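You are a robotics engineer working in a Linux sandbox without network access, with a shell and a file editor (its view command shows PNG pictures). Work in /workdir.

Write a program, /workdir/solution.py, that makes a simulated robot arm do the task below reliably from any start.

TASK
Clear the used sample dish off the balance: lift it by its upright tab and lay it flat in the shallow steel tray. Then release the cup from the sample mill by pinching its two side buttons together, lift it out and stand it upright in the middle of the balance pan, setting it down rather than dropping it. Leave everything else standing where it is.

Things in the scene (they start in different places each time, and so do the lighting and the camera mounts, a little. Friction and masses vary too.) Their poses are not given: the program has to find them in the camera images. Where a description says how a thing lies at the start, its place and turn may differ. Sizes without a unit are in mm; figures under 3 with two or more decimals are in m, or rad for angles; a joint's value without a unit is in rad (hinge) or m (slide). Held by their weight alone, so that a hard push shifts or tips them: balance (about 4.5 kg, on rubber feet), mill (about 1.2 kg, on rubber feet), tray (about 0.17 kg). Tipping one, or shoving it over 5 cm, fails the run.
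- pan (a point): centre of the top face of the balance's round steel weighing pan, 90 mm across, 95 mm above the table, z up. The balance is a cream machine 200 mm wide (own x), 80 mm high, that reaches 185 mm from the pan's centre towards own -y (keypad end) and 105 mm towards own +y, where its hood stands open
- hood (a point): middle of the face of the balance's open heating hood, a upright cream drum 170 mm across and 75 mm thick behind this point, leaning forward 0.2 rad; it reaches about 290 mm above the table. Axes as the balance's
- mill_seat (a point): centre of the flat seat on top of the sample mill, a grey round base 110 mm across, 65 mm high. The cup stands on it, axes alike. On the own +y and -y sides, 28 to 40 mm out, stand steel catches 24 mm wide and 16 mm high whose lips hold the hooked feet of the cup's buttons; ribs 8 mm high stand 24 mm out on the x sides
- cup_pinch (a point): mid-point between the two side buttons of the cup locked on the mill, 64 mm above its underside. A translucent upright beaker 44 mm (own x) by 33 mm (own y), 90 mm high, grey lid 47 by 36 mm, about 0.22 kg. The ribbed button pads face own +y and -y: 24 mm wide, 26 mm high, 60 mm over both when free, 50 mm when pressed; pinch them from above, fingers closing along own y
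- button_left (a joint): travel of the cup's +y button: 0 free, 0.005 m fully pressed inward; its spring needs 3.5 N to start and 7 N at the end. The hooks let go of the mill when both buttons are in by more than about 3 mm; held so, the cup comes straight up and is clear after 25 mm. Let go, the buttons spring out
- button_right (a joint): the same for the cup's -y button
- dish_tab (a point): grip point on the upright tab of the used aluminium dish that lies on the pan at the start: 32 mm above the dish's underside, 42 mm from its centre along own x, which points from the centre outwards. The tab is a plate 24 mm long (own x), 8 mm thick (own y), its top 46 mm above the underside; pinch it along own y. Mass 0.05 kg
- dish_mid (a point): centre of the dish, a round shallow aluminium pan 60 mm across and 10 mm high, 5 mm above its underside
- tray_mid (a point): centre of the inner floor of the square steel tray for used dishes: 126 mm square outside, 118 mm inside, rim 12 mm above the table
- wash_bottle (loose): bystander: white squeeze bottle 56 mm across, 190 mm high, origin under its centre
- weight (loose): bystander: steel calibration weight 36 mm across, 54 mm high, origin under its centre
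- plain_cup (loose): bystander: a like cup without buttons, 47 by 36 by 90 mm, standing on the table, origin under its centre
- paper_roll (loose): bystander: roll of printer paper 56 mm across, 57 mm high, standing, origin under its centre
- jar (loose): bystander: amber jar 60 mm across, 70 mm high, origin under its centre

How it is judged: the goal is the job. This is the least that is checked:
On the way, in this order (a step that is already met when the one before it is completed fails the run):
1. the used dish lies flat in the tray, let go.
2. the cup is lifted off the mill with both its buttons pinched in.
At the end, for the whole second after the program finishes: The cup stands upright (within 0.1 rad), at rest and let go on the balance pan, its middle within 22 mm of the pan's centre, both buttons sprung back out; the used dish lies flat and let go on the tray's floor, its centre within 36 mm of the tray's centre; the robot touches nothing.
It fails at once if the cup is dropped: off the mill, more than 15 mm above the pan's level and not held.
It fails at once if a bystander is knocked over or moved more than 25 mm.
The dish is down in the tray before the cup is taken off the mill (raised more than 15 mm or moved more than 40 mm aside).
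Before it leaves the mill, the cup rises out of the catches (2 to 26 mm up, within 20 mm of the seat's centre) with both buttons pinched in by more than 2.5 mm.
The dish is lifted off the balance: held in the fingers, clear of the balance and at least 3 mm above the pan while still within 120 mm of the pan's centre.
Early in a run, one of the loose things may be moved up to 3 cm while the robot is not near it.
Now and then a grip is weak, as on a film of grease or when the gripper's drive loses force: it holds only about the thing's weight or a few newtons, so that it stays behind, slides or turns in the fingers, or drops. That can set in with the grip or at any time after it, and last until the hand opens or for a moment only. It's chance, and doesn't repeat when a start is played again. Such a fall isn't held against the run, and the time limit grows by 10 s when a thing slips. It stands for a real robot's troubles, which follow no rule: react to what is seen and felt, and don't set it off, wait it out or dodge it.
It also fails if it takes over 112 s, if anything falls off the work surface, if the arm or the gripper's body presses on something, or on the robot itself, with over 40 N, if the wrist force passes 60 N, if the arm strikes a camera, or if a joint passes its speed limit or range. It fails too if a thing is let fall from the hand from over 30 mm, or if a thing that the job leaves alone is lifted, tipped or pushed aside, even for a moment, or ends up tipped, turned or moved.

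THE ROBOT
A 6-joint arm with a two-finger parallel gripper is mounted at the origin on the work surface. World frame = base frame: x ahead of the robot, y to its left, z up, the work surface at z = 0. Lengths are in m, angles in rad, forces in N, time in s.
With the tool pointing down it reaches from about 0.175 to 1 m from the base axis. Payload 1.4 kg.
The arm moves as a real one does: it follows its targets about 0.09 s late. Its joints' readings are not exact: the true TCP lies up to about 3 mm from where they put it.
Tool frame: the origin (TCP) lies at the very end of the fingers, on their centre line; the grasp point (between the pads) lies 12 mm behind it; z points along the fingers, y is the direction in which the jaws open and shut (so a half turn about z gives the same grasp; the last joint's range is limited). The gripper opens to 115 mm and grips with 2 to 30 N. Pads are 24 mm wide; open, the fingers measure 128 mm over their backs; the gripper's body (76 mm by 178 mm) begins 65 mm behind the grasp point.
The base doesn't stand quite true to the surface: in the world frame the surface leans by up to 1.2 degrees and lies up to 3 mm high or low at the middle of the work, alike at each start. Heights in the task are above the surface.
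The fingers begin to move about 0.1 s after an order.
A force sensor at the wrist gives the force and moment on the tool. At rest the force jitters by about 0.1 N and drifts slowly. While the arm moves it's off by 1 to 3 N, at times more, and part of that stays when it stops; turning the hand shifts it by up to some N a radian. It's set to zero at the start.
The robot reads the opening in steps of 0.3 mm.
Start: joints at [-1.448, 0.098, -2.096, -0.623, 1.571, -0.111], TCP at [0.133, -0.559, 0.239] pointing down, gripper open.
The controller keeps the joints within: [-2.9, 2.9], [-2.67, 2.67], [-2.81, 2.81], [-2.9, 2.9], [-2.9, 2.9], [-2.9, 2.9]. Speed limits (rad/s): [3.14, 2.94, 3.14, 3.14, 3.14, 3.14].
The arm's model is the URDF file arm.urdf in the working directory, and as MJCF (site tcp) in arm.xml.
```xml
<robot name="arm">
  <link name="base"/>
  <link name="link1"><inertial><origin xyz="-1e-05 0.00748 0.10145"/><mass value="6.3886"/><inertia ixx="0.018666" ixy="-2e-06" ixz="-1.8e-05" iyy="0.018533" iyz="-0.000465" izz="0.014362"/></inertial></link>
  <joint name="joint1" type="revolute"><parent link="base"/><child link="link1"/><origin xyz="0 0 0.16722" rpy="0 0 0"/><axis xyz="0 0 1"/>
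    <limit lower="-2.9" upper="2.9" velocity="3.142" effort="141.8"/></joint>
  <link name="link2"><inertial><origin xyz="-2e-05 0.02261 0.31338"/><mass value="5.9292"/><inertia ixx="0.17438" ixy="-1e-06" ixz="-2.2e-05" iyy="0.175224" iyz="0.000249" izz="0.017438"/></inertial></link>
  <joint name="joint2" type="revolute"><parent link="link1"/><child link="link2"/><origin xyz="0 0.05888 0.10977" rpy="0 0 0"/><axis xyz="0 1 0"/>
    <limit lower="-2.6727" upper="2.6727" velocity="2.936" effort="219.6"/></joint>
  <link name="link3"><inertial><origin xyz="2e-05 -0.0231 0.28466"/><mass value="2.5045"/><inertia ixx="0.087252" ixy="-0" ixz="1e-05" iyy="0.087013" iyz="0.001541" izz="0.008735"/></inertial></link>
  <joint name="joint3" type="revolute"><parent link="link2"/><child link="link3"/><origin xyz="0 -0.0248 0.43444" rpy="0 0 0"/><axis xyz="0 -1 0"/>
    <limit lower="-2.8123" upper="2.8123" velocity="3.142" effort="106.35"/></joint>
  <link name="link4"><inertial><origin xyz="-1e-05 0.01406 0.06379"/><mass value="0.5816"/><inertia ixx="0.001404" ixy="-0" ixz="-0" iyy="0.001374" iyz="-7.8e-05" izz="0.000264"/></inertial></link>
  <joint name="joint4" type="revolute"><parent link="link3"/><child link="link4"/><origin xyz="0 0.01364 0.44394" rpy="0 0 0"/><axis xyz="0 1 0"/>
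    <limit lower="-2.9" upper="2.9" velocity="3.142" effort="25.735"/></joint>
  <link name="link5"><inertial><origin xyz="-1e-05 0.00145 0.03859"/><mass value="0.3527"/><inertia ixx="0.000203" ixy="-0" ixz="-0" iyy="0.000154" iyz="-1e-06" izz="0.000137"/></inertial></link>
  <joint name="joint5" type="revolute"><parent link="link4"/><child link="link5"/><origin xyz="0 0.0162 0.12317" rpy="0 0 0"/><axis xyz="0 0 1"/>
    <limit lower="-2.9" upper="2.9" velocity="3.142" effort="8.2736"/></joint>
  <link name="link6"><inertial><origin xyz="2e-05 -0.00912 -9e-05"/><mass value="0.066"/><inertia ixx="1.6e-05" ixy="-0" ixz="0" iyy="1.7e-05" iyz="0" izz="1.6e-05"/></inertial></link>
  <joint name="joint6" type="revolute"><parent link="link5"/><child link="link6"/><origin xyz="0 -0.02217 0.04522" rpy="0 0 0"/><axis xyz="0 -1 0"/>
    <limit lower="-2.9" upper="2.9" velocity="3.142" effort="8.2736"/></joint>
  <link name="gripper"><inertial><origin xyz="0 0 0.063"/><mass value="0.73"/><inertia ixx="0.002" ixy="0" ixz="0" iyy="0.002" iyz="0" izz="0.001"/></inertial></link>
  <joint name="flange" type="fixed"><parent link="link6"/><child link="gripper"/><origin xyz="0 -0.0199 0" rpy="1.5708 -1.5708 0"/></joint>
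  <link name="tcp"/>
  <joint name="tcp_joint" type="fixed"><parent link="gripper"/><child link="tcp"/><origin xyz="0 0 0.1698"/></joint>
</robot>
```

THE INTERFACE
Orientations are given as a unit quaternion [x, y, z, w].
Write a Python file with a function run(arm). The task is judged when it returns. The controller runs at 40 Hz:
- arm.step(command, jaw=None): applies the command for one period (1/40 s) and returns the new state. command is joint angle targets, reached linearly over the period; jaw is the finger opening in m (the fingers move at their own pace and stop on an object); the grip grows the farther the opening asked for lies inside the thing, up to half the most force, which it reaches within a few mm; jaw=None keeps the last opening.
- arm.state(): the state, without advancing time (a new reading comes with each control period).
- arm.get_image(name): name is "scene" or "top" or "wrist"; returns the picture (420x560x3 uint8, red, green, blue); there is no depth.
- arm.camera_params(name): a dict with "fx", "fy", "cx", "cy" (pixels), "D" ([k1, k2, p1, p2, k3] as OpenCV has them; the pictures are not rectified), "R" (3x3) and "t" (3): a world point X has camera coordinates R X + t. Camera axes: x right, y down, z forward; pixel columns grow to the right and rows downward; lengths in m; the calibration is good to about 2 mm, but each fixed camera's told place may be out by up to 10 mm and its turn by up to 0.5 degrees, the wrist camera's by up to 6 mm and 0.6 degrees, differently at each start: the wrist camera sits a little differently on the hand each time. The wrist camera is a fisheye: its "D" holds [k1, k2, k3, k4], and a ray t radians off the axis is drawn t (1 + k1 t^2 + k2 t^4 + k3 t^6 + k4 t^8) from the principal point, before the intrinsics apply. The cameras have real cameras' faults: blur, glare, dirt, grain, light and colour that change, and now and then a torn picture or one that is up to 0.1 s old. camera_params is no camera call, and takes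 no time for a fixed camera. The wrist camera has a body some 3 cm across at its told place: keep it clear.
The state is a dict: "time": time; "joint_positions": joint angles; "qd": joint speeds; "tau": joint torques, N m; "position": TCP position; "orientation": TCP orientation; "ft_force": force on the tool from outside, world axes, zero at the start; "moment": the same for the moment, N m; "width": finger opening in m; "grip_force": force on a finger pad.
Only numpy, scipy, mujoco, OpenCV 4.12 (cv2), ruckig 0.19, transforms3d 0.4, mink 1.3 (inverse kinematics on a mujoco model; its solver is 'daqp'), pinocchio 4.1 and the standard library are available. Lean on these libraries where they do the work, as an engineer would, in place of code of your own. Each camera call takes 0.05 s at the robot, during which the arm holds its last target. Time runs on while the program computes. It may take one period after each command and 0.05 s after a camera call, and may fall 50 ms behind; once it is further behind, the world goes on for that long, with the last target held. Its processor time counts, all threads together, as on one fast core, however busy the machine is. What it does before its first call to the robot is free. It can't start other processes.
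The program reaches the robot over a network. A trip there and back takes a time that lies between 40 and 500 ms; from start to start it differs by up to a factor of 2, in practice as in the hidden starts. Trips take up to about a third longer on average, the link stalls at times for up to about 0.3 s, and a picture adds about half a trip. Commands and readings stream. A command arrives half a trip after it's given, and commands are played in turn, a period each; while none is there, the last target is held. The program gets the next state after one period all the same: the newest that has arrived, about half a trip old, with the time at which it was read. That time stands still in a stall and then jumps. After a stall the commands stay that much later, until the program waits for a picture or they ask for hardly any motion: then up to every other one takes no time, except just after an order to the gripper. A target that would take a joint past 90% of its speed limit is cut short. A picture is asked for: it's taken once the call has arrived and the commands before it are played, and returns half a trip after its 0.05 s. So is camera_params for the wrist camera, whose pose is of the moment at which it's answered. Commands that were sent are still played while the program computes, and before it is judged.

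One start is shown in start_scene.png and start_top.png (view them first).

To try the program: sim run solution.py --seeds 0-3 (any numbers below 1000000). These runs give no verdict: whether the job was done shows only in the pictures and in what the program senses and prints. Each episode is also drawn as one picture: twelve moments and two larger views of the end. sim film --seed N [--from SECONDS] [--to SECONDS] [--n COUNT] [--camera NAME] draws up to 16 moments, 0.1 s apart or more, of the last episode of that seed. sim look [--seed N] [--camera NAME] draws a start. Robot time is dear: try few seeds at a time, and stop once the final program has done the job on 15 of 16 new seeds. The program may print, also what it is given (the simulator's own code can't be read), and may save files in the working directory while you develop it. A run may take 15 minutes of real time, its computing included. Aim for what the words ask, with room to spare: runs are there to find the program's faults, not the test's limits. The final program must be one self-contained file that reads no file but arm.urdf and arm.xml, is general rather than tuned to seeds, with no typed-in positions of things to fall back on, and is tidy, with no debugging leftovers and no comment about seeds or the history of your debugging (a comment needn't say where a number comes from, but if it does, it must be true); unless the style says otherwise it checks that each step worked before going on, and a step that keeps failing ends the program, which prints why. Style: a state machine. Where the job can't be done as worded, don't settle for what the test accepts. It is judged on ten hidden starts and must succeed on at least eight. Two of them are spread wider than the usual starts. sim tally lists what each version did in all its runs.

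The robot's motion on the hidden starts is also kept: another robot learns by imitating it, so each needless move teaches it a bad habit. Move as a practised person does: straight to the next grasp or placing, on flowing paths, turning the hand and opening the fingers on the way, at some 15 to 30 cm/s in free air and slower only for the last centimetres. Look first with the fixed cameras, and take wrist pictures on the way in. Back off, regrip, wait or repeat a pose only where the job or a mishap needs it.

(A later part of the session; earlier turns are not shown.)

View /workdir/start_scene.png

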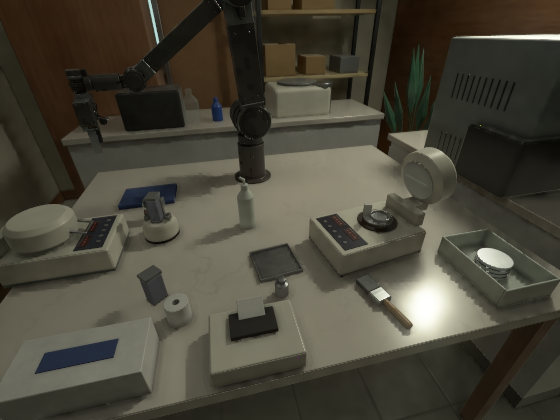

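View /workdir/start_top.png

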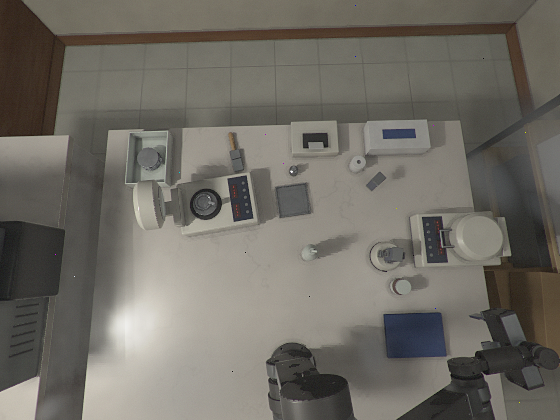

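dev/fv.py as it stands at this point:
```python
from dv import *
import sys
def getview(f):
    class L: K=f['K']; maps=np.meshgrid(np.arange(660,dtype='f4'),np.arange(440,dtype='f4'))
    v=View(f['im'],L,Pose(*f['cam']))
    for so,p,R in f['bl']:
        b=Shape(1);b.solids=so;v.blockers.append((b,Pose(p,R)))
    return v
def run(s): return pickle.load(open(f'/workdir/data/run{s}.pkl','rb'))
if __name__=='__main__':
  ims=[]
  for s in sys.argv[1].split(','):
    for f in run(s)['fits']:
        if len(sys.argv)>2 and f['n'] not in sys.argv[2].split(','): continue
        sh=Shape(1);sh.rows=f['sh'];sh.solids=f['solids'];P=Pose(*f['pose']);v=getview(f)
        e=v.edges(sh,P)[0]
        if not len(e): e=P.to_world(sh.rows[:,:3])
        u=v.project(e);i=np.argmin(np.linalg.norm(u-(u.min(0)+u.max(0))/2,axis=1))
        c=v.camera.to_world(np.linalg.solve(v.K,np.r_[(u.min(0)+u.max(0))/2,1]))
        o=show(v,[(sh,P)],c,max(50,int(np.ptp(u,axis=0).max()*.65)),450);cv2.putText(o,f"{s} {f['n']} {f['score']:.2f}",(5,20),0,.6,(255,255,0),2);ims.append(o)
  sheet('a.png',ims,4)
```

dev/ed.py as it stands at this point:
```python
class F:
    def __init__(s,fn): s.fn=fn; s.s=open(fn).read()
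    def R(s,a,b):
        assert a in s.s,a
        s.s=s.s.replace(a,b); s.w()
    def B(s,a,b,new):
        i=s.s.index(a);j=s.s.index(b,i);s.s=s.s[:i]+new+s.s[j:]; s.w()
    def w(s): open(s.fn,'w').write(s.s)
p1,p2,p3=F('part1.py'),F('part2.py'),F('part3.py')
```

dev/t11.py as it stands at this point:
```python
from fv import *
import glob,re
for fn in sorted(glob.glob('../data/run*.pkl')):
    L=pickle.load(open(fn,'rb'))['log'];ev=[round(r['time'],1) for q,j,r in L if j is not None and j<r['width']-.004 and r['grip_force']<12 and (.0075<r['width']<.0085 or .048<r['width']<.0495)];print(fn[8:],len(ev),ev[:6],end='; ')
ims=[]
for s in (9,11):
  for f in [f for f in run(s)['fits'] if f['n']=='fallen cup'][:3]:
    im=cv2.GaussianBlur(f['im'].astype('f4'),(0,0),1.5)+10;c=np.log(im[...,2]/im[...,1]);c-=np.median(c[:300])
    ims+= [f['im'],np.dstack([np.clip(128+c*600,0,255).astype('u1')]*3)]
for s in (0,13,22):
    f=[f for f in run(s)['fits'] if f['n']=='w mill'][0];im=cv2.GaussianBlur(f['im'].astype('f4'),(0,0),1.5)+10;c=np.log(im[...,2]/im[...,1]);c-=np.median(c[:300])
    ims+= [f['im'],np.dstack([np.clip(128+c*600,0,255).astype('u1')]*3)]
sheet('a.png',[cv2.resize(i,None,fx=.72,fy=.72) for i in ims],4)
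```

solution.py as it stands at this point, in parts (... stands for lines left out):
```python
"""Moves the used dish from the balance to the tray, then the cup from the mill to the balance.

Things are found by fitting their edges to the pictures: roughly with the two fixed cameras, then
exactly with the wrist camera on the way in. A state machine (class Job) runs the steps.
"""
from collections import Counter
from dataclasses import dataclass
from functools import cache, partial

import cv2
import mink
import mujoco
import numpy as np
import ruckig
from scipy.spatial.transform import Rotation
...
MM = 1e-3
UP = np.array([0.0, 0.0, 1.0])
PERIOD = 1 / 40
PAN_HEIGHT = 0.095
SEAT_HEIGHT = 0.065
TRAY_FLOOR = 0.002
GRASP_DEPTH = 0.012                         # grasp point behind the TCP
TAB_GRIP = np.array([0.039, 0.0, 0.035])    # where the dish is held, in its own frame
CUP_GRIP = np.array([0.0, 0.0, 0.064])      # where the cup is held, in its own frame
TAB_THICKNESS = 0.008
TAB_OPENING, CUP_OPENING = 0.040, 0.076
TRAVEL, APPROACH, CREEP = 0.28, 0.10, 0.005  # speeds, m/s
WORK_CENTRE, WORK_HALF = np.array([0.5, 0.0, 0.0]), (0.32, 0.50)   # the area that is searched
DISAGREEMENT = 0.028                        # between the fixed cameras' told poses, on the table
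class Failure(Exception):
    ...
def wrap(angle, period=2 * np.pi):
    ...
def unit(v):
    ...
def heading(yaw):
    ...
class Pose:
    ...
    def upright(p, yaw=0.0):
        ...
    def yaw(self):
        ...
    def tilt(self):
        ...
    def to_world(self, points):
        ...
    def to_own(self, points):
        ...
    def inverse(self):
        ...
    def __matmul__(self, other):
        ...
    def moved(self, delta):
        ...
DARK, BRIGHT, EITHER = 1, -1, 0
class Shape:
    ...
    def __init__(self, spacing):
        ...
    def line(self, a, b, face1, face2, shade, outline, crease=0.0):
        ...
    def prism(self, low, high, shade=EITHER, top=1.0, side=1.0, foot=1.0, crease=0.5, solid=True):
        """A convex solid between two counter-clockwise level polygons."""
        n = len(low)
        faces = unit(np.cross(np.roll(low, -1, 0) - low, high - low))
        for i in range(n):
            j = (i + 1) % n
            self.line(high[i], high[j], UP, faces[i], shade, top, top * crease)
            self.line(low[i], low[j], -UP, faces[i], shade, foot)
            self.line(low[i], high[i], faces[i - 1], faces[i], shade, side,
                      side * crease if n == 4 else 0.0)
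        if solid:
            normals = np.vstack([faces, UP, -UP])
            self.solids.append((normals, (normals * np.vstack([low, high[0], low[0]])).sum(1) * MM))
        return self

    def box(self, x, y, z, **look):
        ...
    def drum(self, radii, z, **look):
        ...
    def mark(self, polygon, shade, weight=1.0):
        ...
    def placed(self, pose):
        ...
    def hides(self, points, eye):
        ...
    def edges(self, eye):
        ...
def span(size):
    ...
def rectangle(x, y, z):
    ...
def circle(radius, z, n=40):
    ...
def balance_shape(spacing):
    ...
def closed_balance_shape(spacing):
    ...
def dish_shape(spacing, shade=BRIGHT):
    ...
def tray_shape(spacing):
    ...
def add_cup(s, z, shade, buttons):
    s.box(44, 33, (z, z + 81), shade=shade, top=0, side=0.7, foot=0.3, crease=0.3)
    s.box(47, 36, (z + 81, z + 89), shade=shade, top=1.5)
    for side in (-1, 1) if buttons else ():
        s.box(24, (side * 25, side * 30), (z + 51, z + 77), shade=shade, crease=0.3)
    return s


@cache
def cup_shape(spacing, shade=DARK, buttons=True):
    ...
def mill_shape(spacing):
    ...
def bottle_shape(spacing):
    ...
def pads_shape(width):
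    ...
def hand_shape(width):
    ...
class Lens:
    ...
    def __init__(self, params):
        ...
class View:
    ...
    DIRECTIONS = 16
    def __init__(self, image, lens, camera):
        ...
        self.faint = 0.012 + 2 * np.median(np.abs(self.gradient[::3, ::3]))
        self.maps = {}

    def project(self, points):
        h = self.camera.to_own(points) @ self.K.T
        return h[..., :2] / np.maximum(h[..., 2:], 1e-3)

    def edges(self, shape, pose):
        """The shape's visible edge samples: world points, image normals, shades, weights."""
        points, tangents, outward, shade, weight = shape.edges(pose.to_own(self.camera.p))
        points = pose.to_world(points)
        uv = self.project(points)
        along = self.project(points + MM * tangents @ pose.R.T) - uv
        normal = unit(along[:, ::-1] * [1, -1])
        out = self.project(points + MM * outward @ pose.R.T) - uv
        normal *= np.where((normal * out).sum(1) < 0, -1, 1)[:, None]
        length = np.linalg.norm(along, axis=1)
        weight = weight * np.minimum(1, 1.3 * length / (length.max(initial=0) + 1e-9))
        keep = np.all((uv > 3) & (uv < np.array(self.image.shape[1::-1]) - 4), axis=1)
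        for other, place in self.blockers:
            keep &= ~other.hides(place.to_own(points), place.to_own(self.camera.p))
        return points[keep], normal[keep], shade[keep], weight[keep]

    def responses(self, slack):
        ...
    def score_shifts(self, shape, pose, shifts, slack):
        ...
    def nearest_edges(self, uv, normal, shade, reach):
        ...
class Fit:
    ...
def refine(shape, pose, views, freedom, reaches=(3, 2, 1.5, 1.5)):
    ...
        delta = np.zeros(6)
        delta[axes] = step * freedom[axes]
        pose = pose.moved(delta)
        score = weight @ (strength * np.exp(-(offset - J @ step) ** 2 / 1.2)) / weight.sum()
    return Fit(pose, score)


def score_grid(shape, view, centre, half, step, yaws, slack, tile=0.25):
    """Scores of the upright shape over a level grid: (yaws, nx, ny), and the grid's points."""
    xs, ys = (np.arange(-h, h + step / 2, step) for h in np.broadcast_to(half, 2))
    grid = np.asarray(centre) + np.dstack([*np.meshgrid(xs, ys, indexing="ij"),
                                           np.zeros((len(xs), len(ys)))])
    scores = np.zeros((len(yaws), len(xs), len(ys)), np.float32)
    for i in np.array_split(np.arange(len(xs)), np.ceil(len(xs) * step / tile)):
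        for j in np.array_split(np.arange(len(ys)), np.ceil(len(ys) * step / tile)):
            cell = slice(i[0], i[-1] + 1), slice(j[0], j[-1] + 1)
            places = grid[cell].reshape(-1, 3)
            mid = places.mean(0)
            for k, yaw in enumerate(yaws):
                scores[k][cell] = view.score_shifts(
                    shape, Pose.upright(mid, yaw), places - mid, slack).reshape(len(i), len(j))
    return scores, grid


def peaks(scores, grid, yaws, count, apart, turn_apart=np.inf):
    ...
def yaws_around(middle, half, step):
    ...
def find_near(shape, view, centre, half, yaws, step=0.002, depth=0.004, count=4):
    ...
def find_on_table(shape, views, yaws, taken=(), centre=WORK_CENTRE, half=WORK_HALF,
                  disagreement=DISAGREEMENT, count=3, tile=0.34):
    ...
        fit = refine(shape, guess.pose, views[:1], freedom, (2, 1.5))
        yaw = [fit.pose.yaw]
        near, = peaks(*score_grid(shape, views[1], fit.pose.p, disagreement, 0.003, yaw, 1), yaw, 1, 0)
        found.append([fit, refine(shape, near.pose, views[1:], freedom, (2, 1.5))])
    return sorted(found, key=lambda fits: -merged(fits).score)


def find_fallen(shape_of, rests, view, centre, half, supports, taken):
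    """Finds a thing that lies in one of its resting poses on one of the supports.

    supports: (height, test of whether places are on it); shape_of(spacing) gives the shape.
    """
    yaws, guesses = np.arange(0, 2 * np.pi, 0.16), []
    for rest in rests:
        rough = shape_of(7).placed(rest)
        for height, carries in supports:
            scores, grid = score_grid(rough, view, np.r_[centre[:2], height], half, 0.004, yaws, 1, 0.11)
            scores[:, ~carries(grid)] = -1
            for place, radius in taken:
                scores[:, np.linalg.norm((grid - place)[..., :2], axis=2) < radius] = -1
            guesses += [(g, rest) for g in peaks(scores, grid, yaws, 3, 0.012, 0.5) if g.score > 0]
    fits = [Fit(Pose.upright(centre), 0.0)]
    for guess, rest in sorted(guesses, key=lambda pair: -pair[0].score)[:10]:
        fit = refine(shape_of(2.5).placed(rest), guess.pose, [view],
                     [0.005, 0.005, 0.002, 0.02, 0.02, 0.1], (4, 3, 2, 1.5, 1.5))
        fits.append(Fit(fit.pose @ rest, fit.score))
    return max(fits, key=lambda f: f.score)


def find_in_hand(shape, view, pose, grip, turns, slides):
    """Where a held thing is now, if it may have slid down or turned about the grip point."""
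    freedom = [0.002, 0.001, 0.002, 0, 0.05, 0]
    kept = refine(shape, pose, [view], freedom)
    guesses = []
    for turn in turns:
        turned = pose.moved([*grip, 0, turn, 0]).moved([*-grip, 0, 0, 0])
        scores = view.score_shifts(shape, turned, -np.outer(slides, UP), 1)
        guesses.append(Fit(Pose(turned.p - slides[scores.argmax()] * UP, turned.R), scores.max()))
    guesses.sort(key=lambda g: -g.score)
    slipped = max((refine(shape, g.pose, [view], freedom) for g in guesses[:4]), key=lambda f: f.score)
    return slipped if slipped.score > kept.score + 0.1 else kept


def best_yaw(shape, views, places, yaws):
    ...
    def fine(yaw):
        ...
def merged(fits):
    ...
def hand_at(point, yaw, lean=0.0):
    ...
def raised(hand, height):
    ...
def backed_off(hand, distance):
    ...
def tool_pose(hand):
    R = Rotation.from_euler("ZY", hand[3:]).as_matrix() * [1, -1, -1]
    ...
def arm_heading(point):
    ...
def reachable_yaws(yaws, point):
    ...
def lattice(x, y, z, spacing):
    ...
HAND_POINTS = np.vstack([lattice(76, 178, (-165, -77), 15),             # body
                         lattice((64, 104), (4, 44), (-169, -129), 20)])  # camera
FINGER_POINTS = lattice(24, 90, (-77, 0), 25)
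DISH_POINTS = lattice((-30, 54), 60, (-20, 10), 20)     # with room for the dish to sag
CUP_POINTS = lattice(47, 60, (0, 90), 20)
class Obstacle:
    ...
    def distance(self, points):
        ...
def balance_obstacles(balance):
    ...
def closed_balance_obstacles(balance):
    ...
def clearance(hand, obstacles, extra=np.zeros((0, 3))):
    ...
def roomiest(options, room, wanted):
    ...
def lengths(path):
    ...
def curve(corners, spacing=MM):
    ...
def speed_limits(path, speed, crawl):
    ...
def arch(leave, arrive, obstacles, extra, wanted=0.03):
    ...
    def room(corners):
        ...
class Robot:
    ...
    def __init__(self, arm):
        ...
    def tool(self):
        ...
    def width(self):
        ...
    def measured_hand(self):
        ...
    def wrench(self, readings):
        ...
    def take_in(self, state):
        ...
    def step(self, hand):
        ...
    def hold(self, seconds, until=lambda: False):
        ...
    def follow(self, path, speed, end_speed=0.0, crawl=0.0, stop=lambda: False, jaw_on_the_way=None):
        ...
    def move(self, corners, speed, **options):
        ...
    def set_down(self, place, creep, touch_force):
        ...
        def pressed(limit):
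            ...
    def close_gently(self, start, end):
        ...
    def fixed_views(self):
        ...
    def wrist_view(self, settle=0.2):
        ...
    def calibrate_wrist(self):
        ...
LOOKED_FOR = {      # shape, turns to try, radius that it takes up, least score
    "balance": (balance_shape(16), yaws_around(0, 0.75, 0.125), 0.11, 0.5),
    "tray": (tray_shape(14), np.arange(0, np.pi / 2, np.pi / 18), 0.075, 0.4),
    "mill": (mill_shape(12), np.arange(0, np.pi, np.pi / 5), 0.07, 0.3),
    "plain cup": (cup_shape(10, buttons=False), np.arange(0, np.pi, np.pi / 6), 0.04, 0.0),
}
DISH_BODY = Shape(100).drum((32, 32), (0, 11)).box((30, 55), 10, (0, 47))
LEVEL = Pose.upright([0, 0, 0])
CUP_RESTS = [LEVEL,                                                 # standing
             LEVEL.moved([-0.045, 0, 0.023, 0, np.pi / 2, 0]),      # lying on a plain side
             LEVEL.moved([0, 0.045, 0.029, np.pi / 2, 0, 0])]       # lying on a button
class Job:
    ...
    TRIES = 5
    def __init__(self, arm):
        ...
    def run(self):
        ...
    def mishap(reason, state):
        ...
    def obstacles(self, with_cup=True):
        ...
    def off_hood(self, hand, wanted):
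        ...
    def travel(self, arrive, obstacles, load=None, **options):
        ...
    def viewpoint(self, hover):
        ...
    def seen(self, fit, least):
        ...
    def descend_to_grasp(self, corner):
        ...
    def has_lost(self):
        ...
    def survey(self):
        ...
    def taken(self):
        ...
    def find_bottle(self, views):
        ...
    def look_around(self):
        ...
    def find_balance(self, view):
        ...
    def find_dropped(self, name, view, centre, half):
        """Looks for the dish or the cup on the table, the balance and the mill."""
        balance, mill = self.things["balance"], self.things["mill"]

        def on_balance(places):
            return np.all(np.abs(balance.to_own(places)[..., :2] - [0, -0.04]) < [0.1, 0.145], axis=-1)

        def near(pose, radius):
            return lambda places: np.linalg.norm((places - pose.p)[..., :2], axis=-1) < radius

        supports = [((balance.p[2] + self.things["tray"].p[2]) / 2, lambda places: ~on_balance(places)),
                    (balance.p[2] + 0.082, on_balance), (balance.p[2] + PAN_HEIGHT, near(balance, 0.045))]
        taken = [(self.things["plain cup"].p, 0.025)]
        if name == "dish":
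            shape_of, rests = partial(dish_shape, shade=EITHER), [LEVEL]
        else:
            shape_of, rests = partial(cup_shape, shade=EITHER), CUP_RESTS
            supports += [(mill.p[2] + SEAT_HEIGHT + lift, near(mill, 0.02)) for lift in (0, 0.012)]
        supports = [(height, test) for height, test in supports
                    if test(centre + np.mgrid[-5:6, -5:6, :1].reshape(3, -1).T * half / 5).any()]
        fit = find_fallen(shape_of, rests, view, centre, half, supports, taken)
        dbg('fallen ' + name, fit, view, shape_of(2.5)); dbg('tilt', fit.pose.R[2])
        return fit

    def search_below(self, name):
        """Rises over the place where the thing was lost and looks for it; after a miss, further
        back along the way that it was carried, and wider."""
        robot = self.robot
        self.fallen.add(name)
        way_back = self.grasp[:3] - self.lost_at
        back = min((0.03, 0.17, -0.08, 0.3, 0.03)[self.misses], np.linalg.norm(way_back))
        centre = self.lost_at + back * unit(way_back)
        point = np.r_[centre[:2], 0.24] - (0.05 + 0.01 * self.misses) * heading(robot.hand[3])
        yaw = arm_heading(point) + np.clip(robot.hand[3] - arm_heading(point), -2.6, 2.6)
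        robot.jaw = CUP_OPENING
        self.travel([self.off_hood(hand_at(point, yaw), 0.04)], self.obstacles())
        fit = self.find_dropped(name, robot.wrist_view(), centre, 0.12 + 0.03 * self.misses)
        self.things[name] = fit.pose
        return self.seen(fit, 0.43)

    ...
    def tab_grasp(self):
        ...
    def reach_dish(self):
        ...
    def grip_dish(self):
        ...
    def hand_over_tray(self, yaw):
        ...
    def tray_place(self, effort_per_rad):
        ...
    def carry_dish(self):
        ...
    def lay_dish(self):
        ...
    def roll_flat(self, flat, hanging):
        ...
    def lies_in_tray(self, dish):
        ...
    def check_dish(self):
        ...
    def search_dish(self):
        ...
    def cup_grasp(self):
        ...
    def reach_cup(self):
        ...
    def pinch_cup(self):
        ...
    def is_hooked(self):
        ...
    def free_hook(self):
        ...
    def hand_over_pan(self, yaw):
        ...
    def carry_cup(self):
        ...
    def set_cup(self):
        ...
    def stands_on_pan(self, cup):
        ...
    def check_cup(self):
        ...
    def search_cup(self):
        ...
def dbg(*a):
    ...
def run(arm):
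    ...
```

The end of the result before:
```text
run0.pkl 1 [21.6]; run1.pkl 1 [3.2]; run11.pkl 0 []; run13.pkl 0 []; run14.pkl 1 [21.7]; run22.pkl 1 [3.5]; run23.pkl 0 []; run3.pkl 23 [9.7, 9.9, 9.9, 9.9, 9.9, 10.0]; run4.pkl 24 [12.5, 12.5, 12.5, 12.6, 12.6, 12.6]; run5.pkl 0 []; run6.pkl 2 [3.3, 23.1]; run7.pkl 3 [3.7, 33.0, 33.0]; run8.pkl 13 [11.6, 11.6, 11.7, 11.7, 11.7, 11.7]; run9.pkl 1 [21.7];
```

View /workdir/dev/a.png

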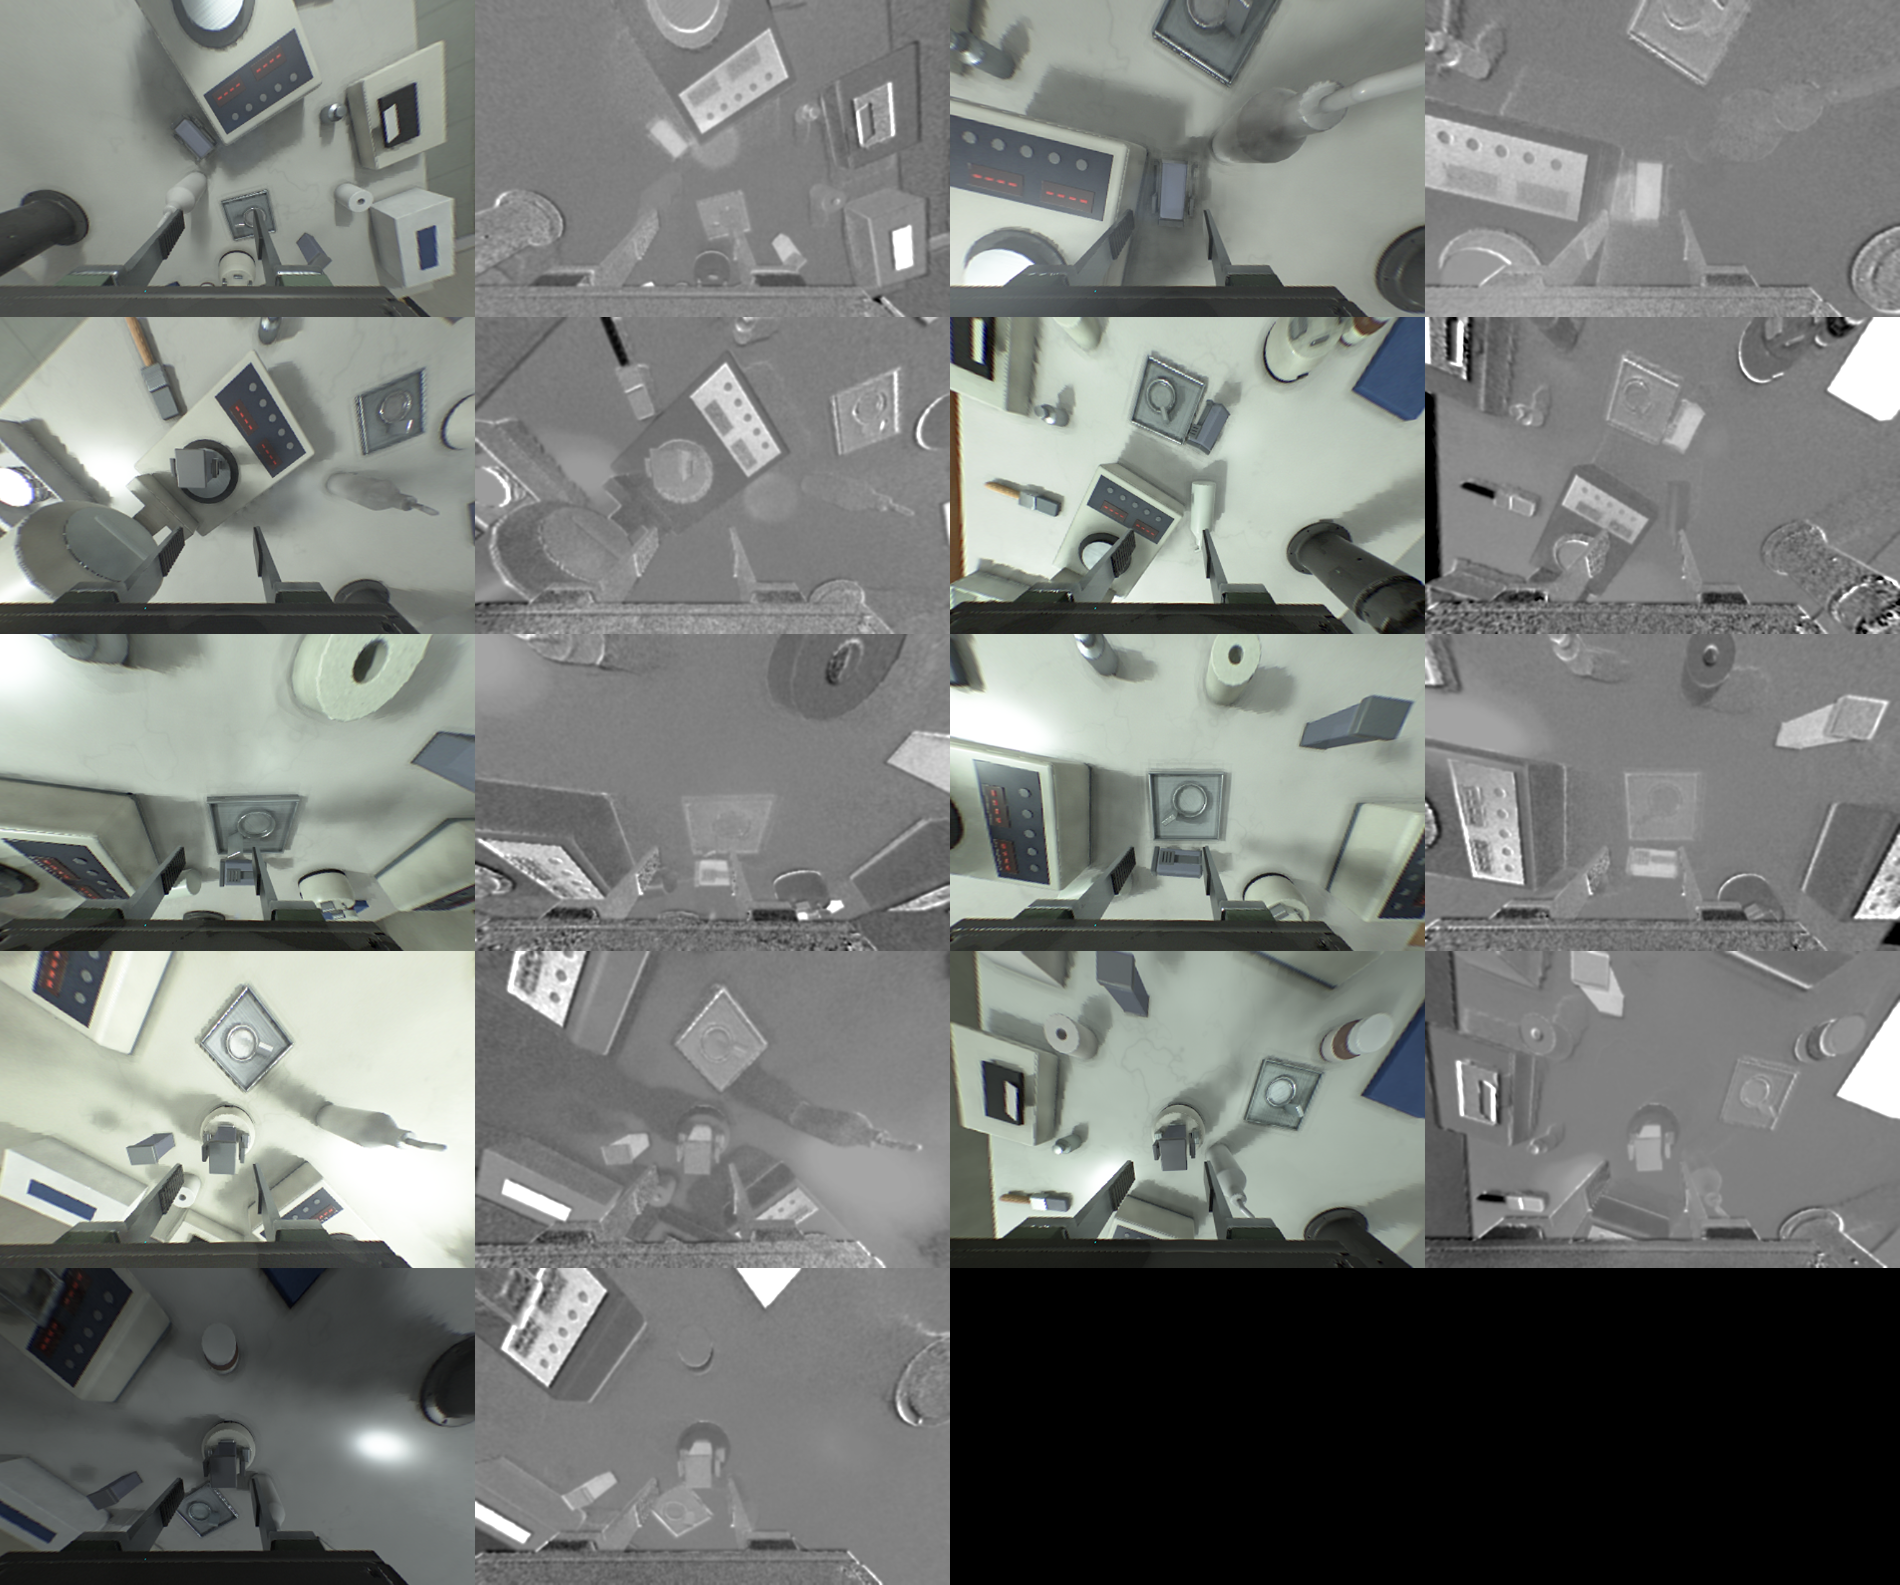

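```bash
cd /workdir/dev; python - <<'E'
from fv import *
print([(round(r['time'],2),round(r['width']*1e3,1),round(r['grip_force'],1)) for q,j,r in run(3)['log'] if 8.2<r['time']<11][::3])
from ed import *
p1.R("self.line(low[i], low[j], -UP, faces[i], shade, foot)","self.line(low[i], low[j], -UP, faces[i], shade, foot, foot * crease)")
p1.R('''shade=shade, crease=0.3)
    return s
''','''shade=shade, crease=0.3)
        if z == 0:      # off the mill, the buttons' levers show
            s.box(14, (side * 23.5, side * 26.5), (2, 51), shade=shade, top=0, side=0.4, foot=0, crease=0)
    return s
''')
p1.R("s.box(47, 36, (z + 81, z + 89), shade=shade, top=1.5)","s.box(47, 36, (z + 80.5, z + 89), shade=shade, top=1.5, foot=1.5)")
p1.R("(z, z + 81)","(z, z + 80.5)")
p1.R('''    def edges(self, shape, pose):''','''    @cached_property
    def blueness(self):
        colour = np.log(cv2.blur(self.image.astype(np.float32), (9, 9)) + 10)
        blue = colour[..., 2] - colour[..., 1]
        return np.clip((blue - np.median(blue[:300])) / 0.12, 0, 1)

    def blueness_at(self, points):
        """From 0 for the colour of the table to 1 for that of the cup's wall."""
        uv = np.clip(self.project(points), 0, np.array(self.image.shape[1::-1]) - 1).astype(int)
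        return self.blueness[uv[..., 1], uv[..., 0]]

    def edges(self, shape, pose):''')
p1.R("import cache, partial","import cache, cached_property, partial")
p1.B("def find_fallen","def find_in_hand",'''def find_fallen(shape_of, rests, view, centre, half, supports, taken, blue):
    """Finds a thing that lies in one of its resting poses on one of the supports.

    shape_of(spacing) gives the shape; supports are (height, test of whether places are on it);
    blue is the share of the score that goes by the thing being bluish.
    """
    def tint(places):
        return 1 - blue + blue * view.blueness_at(places + 0.03 * UP)

    yaws, guesses = np.arange(0, 2 * np.pi, 0.16), []
    for rest in rests:
        rough = shape_of(8).placed(rest)
        for height, carries in supports:
            scores, grid = score_grid(rough, view, np.r_[centre[:2], height], half, 0.004, yaws, 1, 0.17,
                                      carries)
            scores *= tint(grid) * carries(grid)
            for place, radius in taken:
                scores[:, np.linalg.norm((grid - place)[..., :2], axis=2) < radius] = 0
            guesses += [(g, rest) for g in peaks(scores, grid, yaws, 4, 0.008, 0.5) if g.score > 0]
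    fits = [Fit(Pose.upright(centre), 0.0)]
    for guess, rest in sorted(guesses, key=lambda pair: -pair[0].score)[:12]:
        fit = refine(shape_of(2.5).placed(rest), guess.pose, [view],
                     [0.005, 0.005, 0.002, 0.02, 0.02, 0.1], (4, 3, 2, 1.5, 1.5))
        fits.append(Fit(fit.pose @ rest, fit.score * tint(fit.pose.p)))
    return max(fits, key=lambda f: f.score)


''')
p1.R("def score_grid(shape, view, centre, half, step, yaws, slack, tile=0.25):","def score_grid(shape, view, centre, half, step, yaws, slack, tile=0.25, wanted=None):")
p1.R('''            mid = places.mean(0)
''','''            if wanted and not wanted(places).any():
                continue
            mid = places.mean(0)
''')
p3.B("        supports = [(height, test) for","        dbg('fallen","        fit = find_fallen(shape_of, rests, view, centre, half, supports, taken, blue)\n")
p3.R("shape_of, rests = partial(dish_shape, shade=EITHER), [LEVEL]","shape_of, rests, blue = partial(dish_shape, shade=EITHER), [LEVEL], 0.0")
p3.R("shape_of, rests = partial(cup_shape, shade=EITHER), CUP_RESTS","shape_of, rests, blue = partial(cup_shape, shade=EITHER), CUP_RESTS, 0.4")
p3.R("0.12 + 0.03 * self.misses","0.16")
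p3.R("(0.03, 0.17, -0.08, 0.3, 0.03)","(0.04, 0.22, -0.12, 0.04, 0.35)")
E
cat part1.py part2.py part3.py > ../solution.py
cat > t12.py <<'E'
from fv import *
import solution as S,time
ims=[]
for s,cs in((9,[([.48,-.0,0],.16),([.48,-.03,0],.025),([.58,.15,0],.16),([.614,.155,0],.025)]),(11,[([.44,-.12,0],.16),([.42,-.19,0],.04),([.42,-.19,0],.04)])):
    Fs=run(s)['fits'];g=lambda n:Pose(*[f for f in Fs if f['n']==n][0]['pose'])
    j=Job.__new__(Job);j.things={'balance':g('w balance'),'mill':g('w mill'),'tray':g('w tray'),'plain cup':Pose.upright([.62,-.37,0])}
    for f,(c,h) in zip([f for f in Fs if f['n']=='fallen cup'],cs):
        v=getview(f);t=time.time();r=j.find_dropped('cup',v,np.array(c),h);print(s,r.pose.p,r.pose.R[2],r.score,time.time()-t)
        ims.append(show(v,[(cup_shape(2.5,EITHER),r.pose)],r.pose.to_world([0,0,.045]),60,450))
import glob
for fn in sorted(glob.glob('../data/run*.pkl')):
    d=pickle.load(open(fn,'rb'));Fs=d['fits']
    for f in Fs:
        if f['n']=='held' and len(f['solids'])==2:
            v=getview(f);T=tool(d['pics'][f['pic']][2]);P=Pose(*f['pose']);v.blockers=v.blockers[:1]
            E=Pose.upright(T.to_world([0,0,-.012])-[0,0,.064],P.yaw);r=find_in_hand(cup_shape(2.5,EITHER,False),v,E,CUP_GRIP,np.arange(-.4,.41,.05),np.arange(0,.028,.002))
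            print(fn[8:],E.to_own(r.pose.p)*1e3,round(r.pose.tilt,3),round(r.score,2))
            if '9' in fn and len(ims)<8: ims.append(show(v,[(cup_shape(2.5,EITHER,False),r.pose)],r.pose.to_world([0,0,.045]),90,450))
        if f['n']=='w mill':
            v=getview(f);P=Pose(*f['pose']);r=find_near(mill_shape(2.5),v,P.p,.003,yaws_around(P.yaw,.06,.03),step=.001);print('     mill',P.to_own(r.pose.p)*1e3,r.score-f['score'])
sheet('a.png',ims,4)
E
python t12.py
```

View /workdir/dev/a.png

```text
[(8.21, 39.9, 0.0), (8.28, 39.9, 0.0), (8.36, 39.9, 0.0), (8.43, 39.9, 0.0), (8.51, 39.9, 0.0), (8.58, 39.9, 0.0), (8.66, 39.9, 0.0), (8.73, 39.9, 0.0), (9.74, 8.0, 5.0), (9.92, 8.0, 5.0), (9.99, 8.0, 5.0), (10.07, 8.0, 5.0), (10.14, 8.0, 5.0), (10.22, 8.0, 5.0), (10.29, 8.0, 5.0), (10.37, 8.0, 5.0), (10.44, 8.0, 15.0), (10.52, 8.0, 15.0), (10.59, 8.0, 15.0), (10.67, 8.0, 15.0), (10.74, 8.0, 15.0), (10.82, 8.0, 15.0), (10.89, 8.0, 15.0), (10.97, 8.0, 15.0)]
9 [ 0.4722  0.0002 -0.0007] [-0.0088  0.0031  1.    ] 0.5204667878587292 2.998544216156006
9 [0.4573 0.0344 0.0213] [-1.      0.0032  0.0034] 0.3755279821800628 0.328845739364624
9 [0.6154 0.1561 0.0939] [-0.0028  0.0019  1.    ] 0.4991565043423709 4.914388179779053
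9 [0.6142 0.1552 0.0972] [ 0.0062 -0.0015  1.    ] 0.6033307960938835 0.5534131526947021
11 [ 0.4203 -0.2039  0.0281] [ 0.0044  0.9999 -0.0145] 0.45121755643144335 2.760920286178589
11 [ 0.4962 -0.1559  0.0279] [-0.0079  1.      0.0003] 0.4625620988976941 0.38089728355407715
11 [ 0.4293 -0.123   0.0281] [0.0043 1.     0.0004] 0.4386677213280077 0.40613651275634766
     mill [ 0.0568  0.0023 -0.086 ] -0.004896159720402249
run0.pkl [ 0.3176 -0.8965  1.7023] 0.0 0.65
     mill [ 0.5982  0.4376 -1.1723] -0.019822265484055968
run1.pkl [-0.1877 -0.0547 -0.2977] 0.001 0.55
     mill [ 0.0111 -0.0053 -0.0221] -0.012222871334242047
     mill [ 0.0127  0.0063 -0.0145] -0.007645069618976819
run13.pkl [ 0.2811  0.9926 -3.0359] 0.003 0.68
     mill [-0.0047 -0.015   0.003 ] -0.008409915122488898
run14.pkl [ 0.1086 -0.1277 -2.1682] 0.01 0.6
     mill [ 0.0704 -0.0546 -0.1357] -0.009091688757615901
run22.pkl [-0.3821 -0.41    1.8101] 0.009 0.59
     mill [-0.006   0.0098 -0.014 ] -0.0007650701255579317
run23.pkl [ 0.1891  0.0827 -1.233 ] 0.014 0.74
     mill [ 0.3072 -0.0112 -0.5984] 0.0026066122430640215
run3.pkl [ 0.4791 -0.6297  1.232 ] 0.007 0.56
     mill [0.0946 0.364  0.0123] -0.02188442942935631
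run4.pkl [-0.1869 -0.2005  1.9098] 0.003 0.61
     mill [ 0.0238 -0.0177 -0.0253] -0.01024472657020259
run5.pkl [0.6332 0.2333 2.1191] 0.012 0.54
     mill [ 0.0997 -0.0017 -0.1562] -0.012092308902825755
run6.pkl [-3.6173 -0.1095 -7.528 ] 0.061 0.67
     mill [-0.0189 -0.04    0.0373] -0.004867527267586547
run7.pkl [-0.9199 -0.1363  0.3251] 0.006 0.57
     mill [ 0.0124 -0.0085 -0.0206] -0.0068980946988589364
run8.pkl [ 0.7994  0.3715 -0.4361] 0.007 0.64
     mill [-0.0089 -0.0079 -0.0396] -0.004884835779525365
run9.pkl [13.6263  0.5145  1.8475] 0.179 0.57
run9.pkl [ 0.4073  0.1072 -1.1381] 0.012 0.49
```

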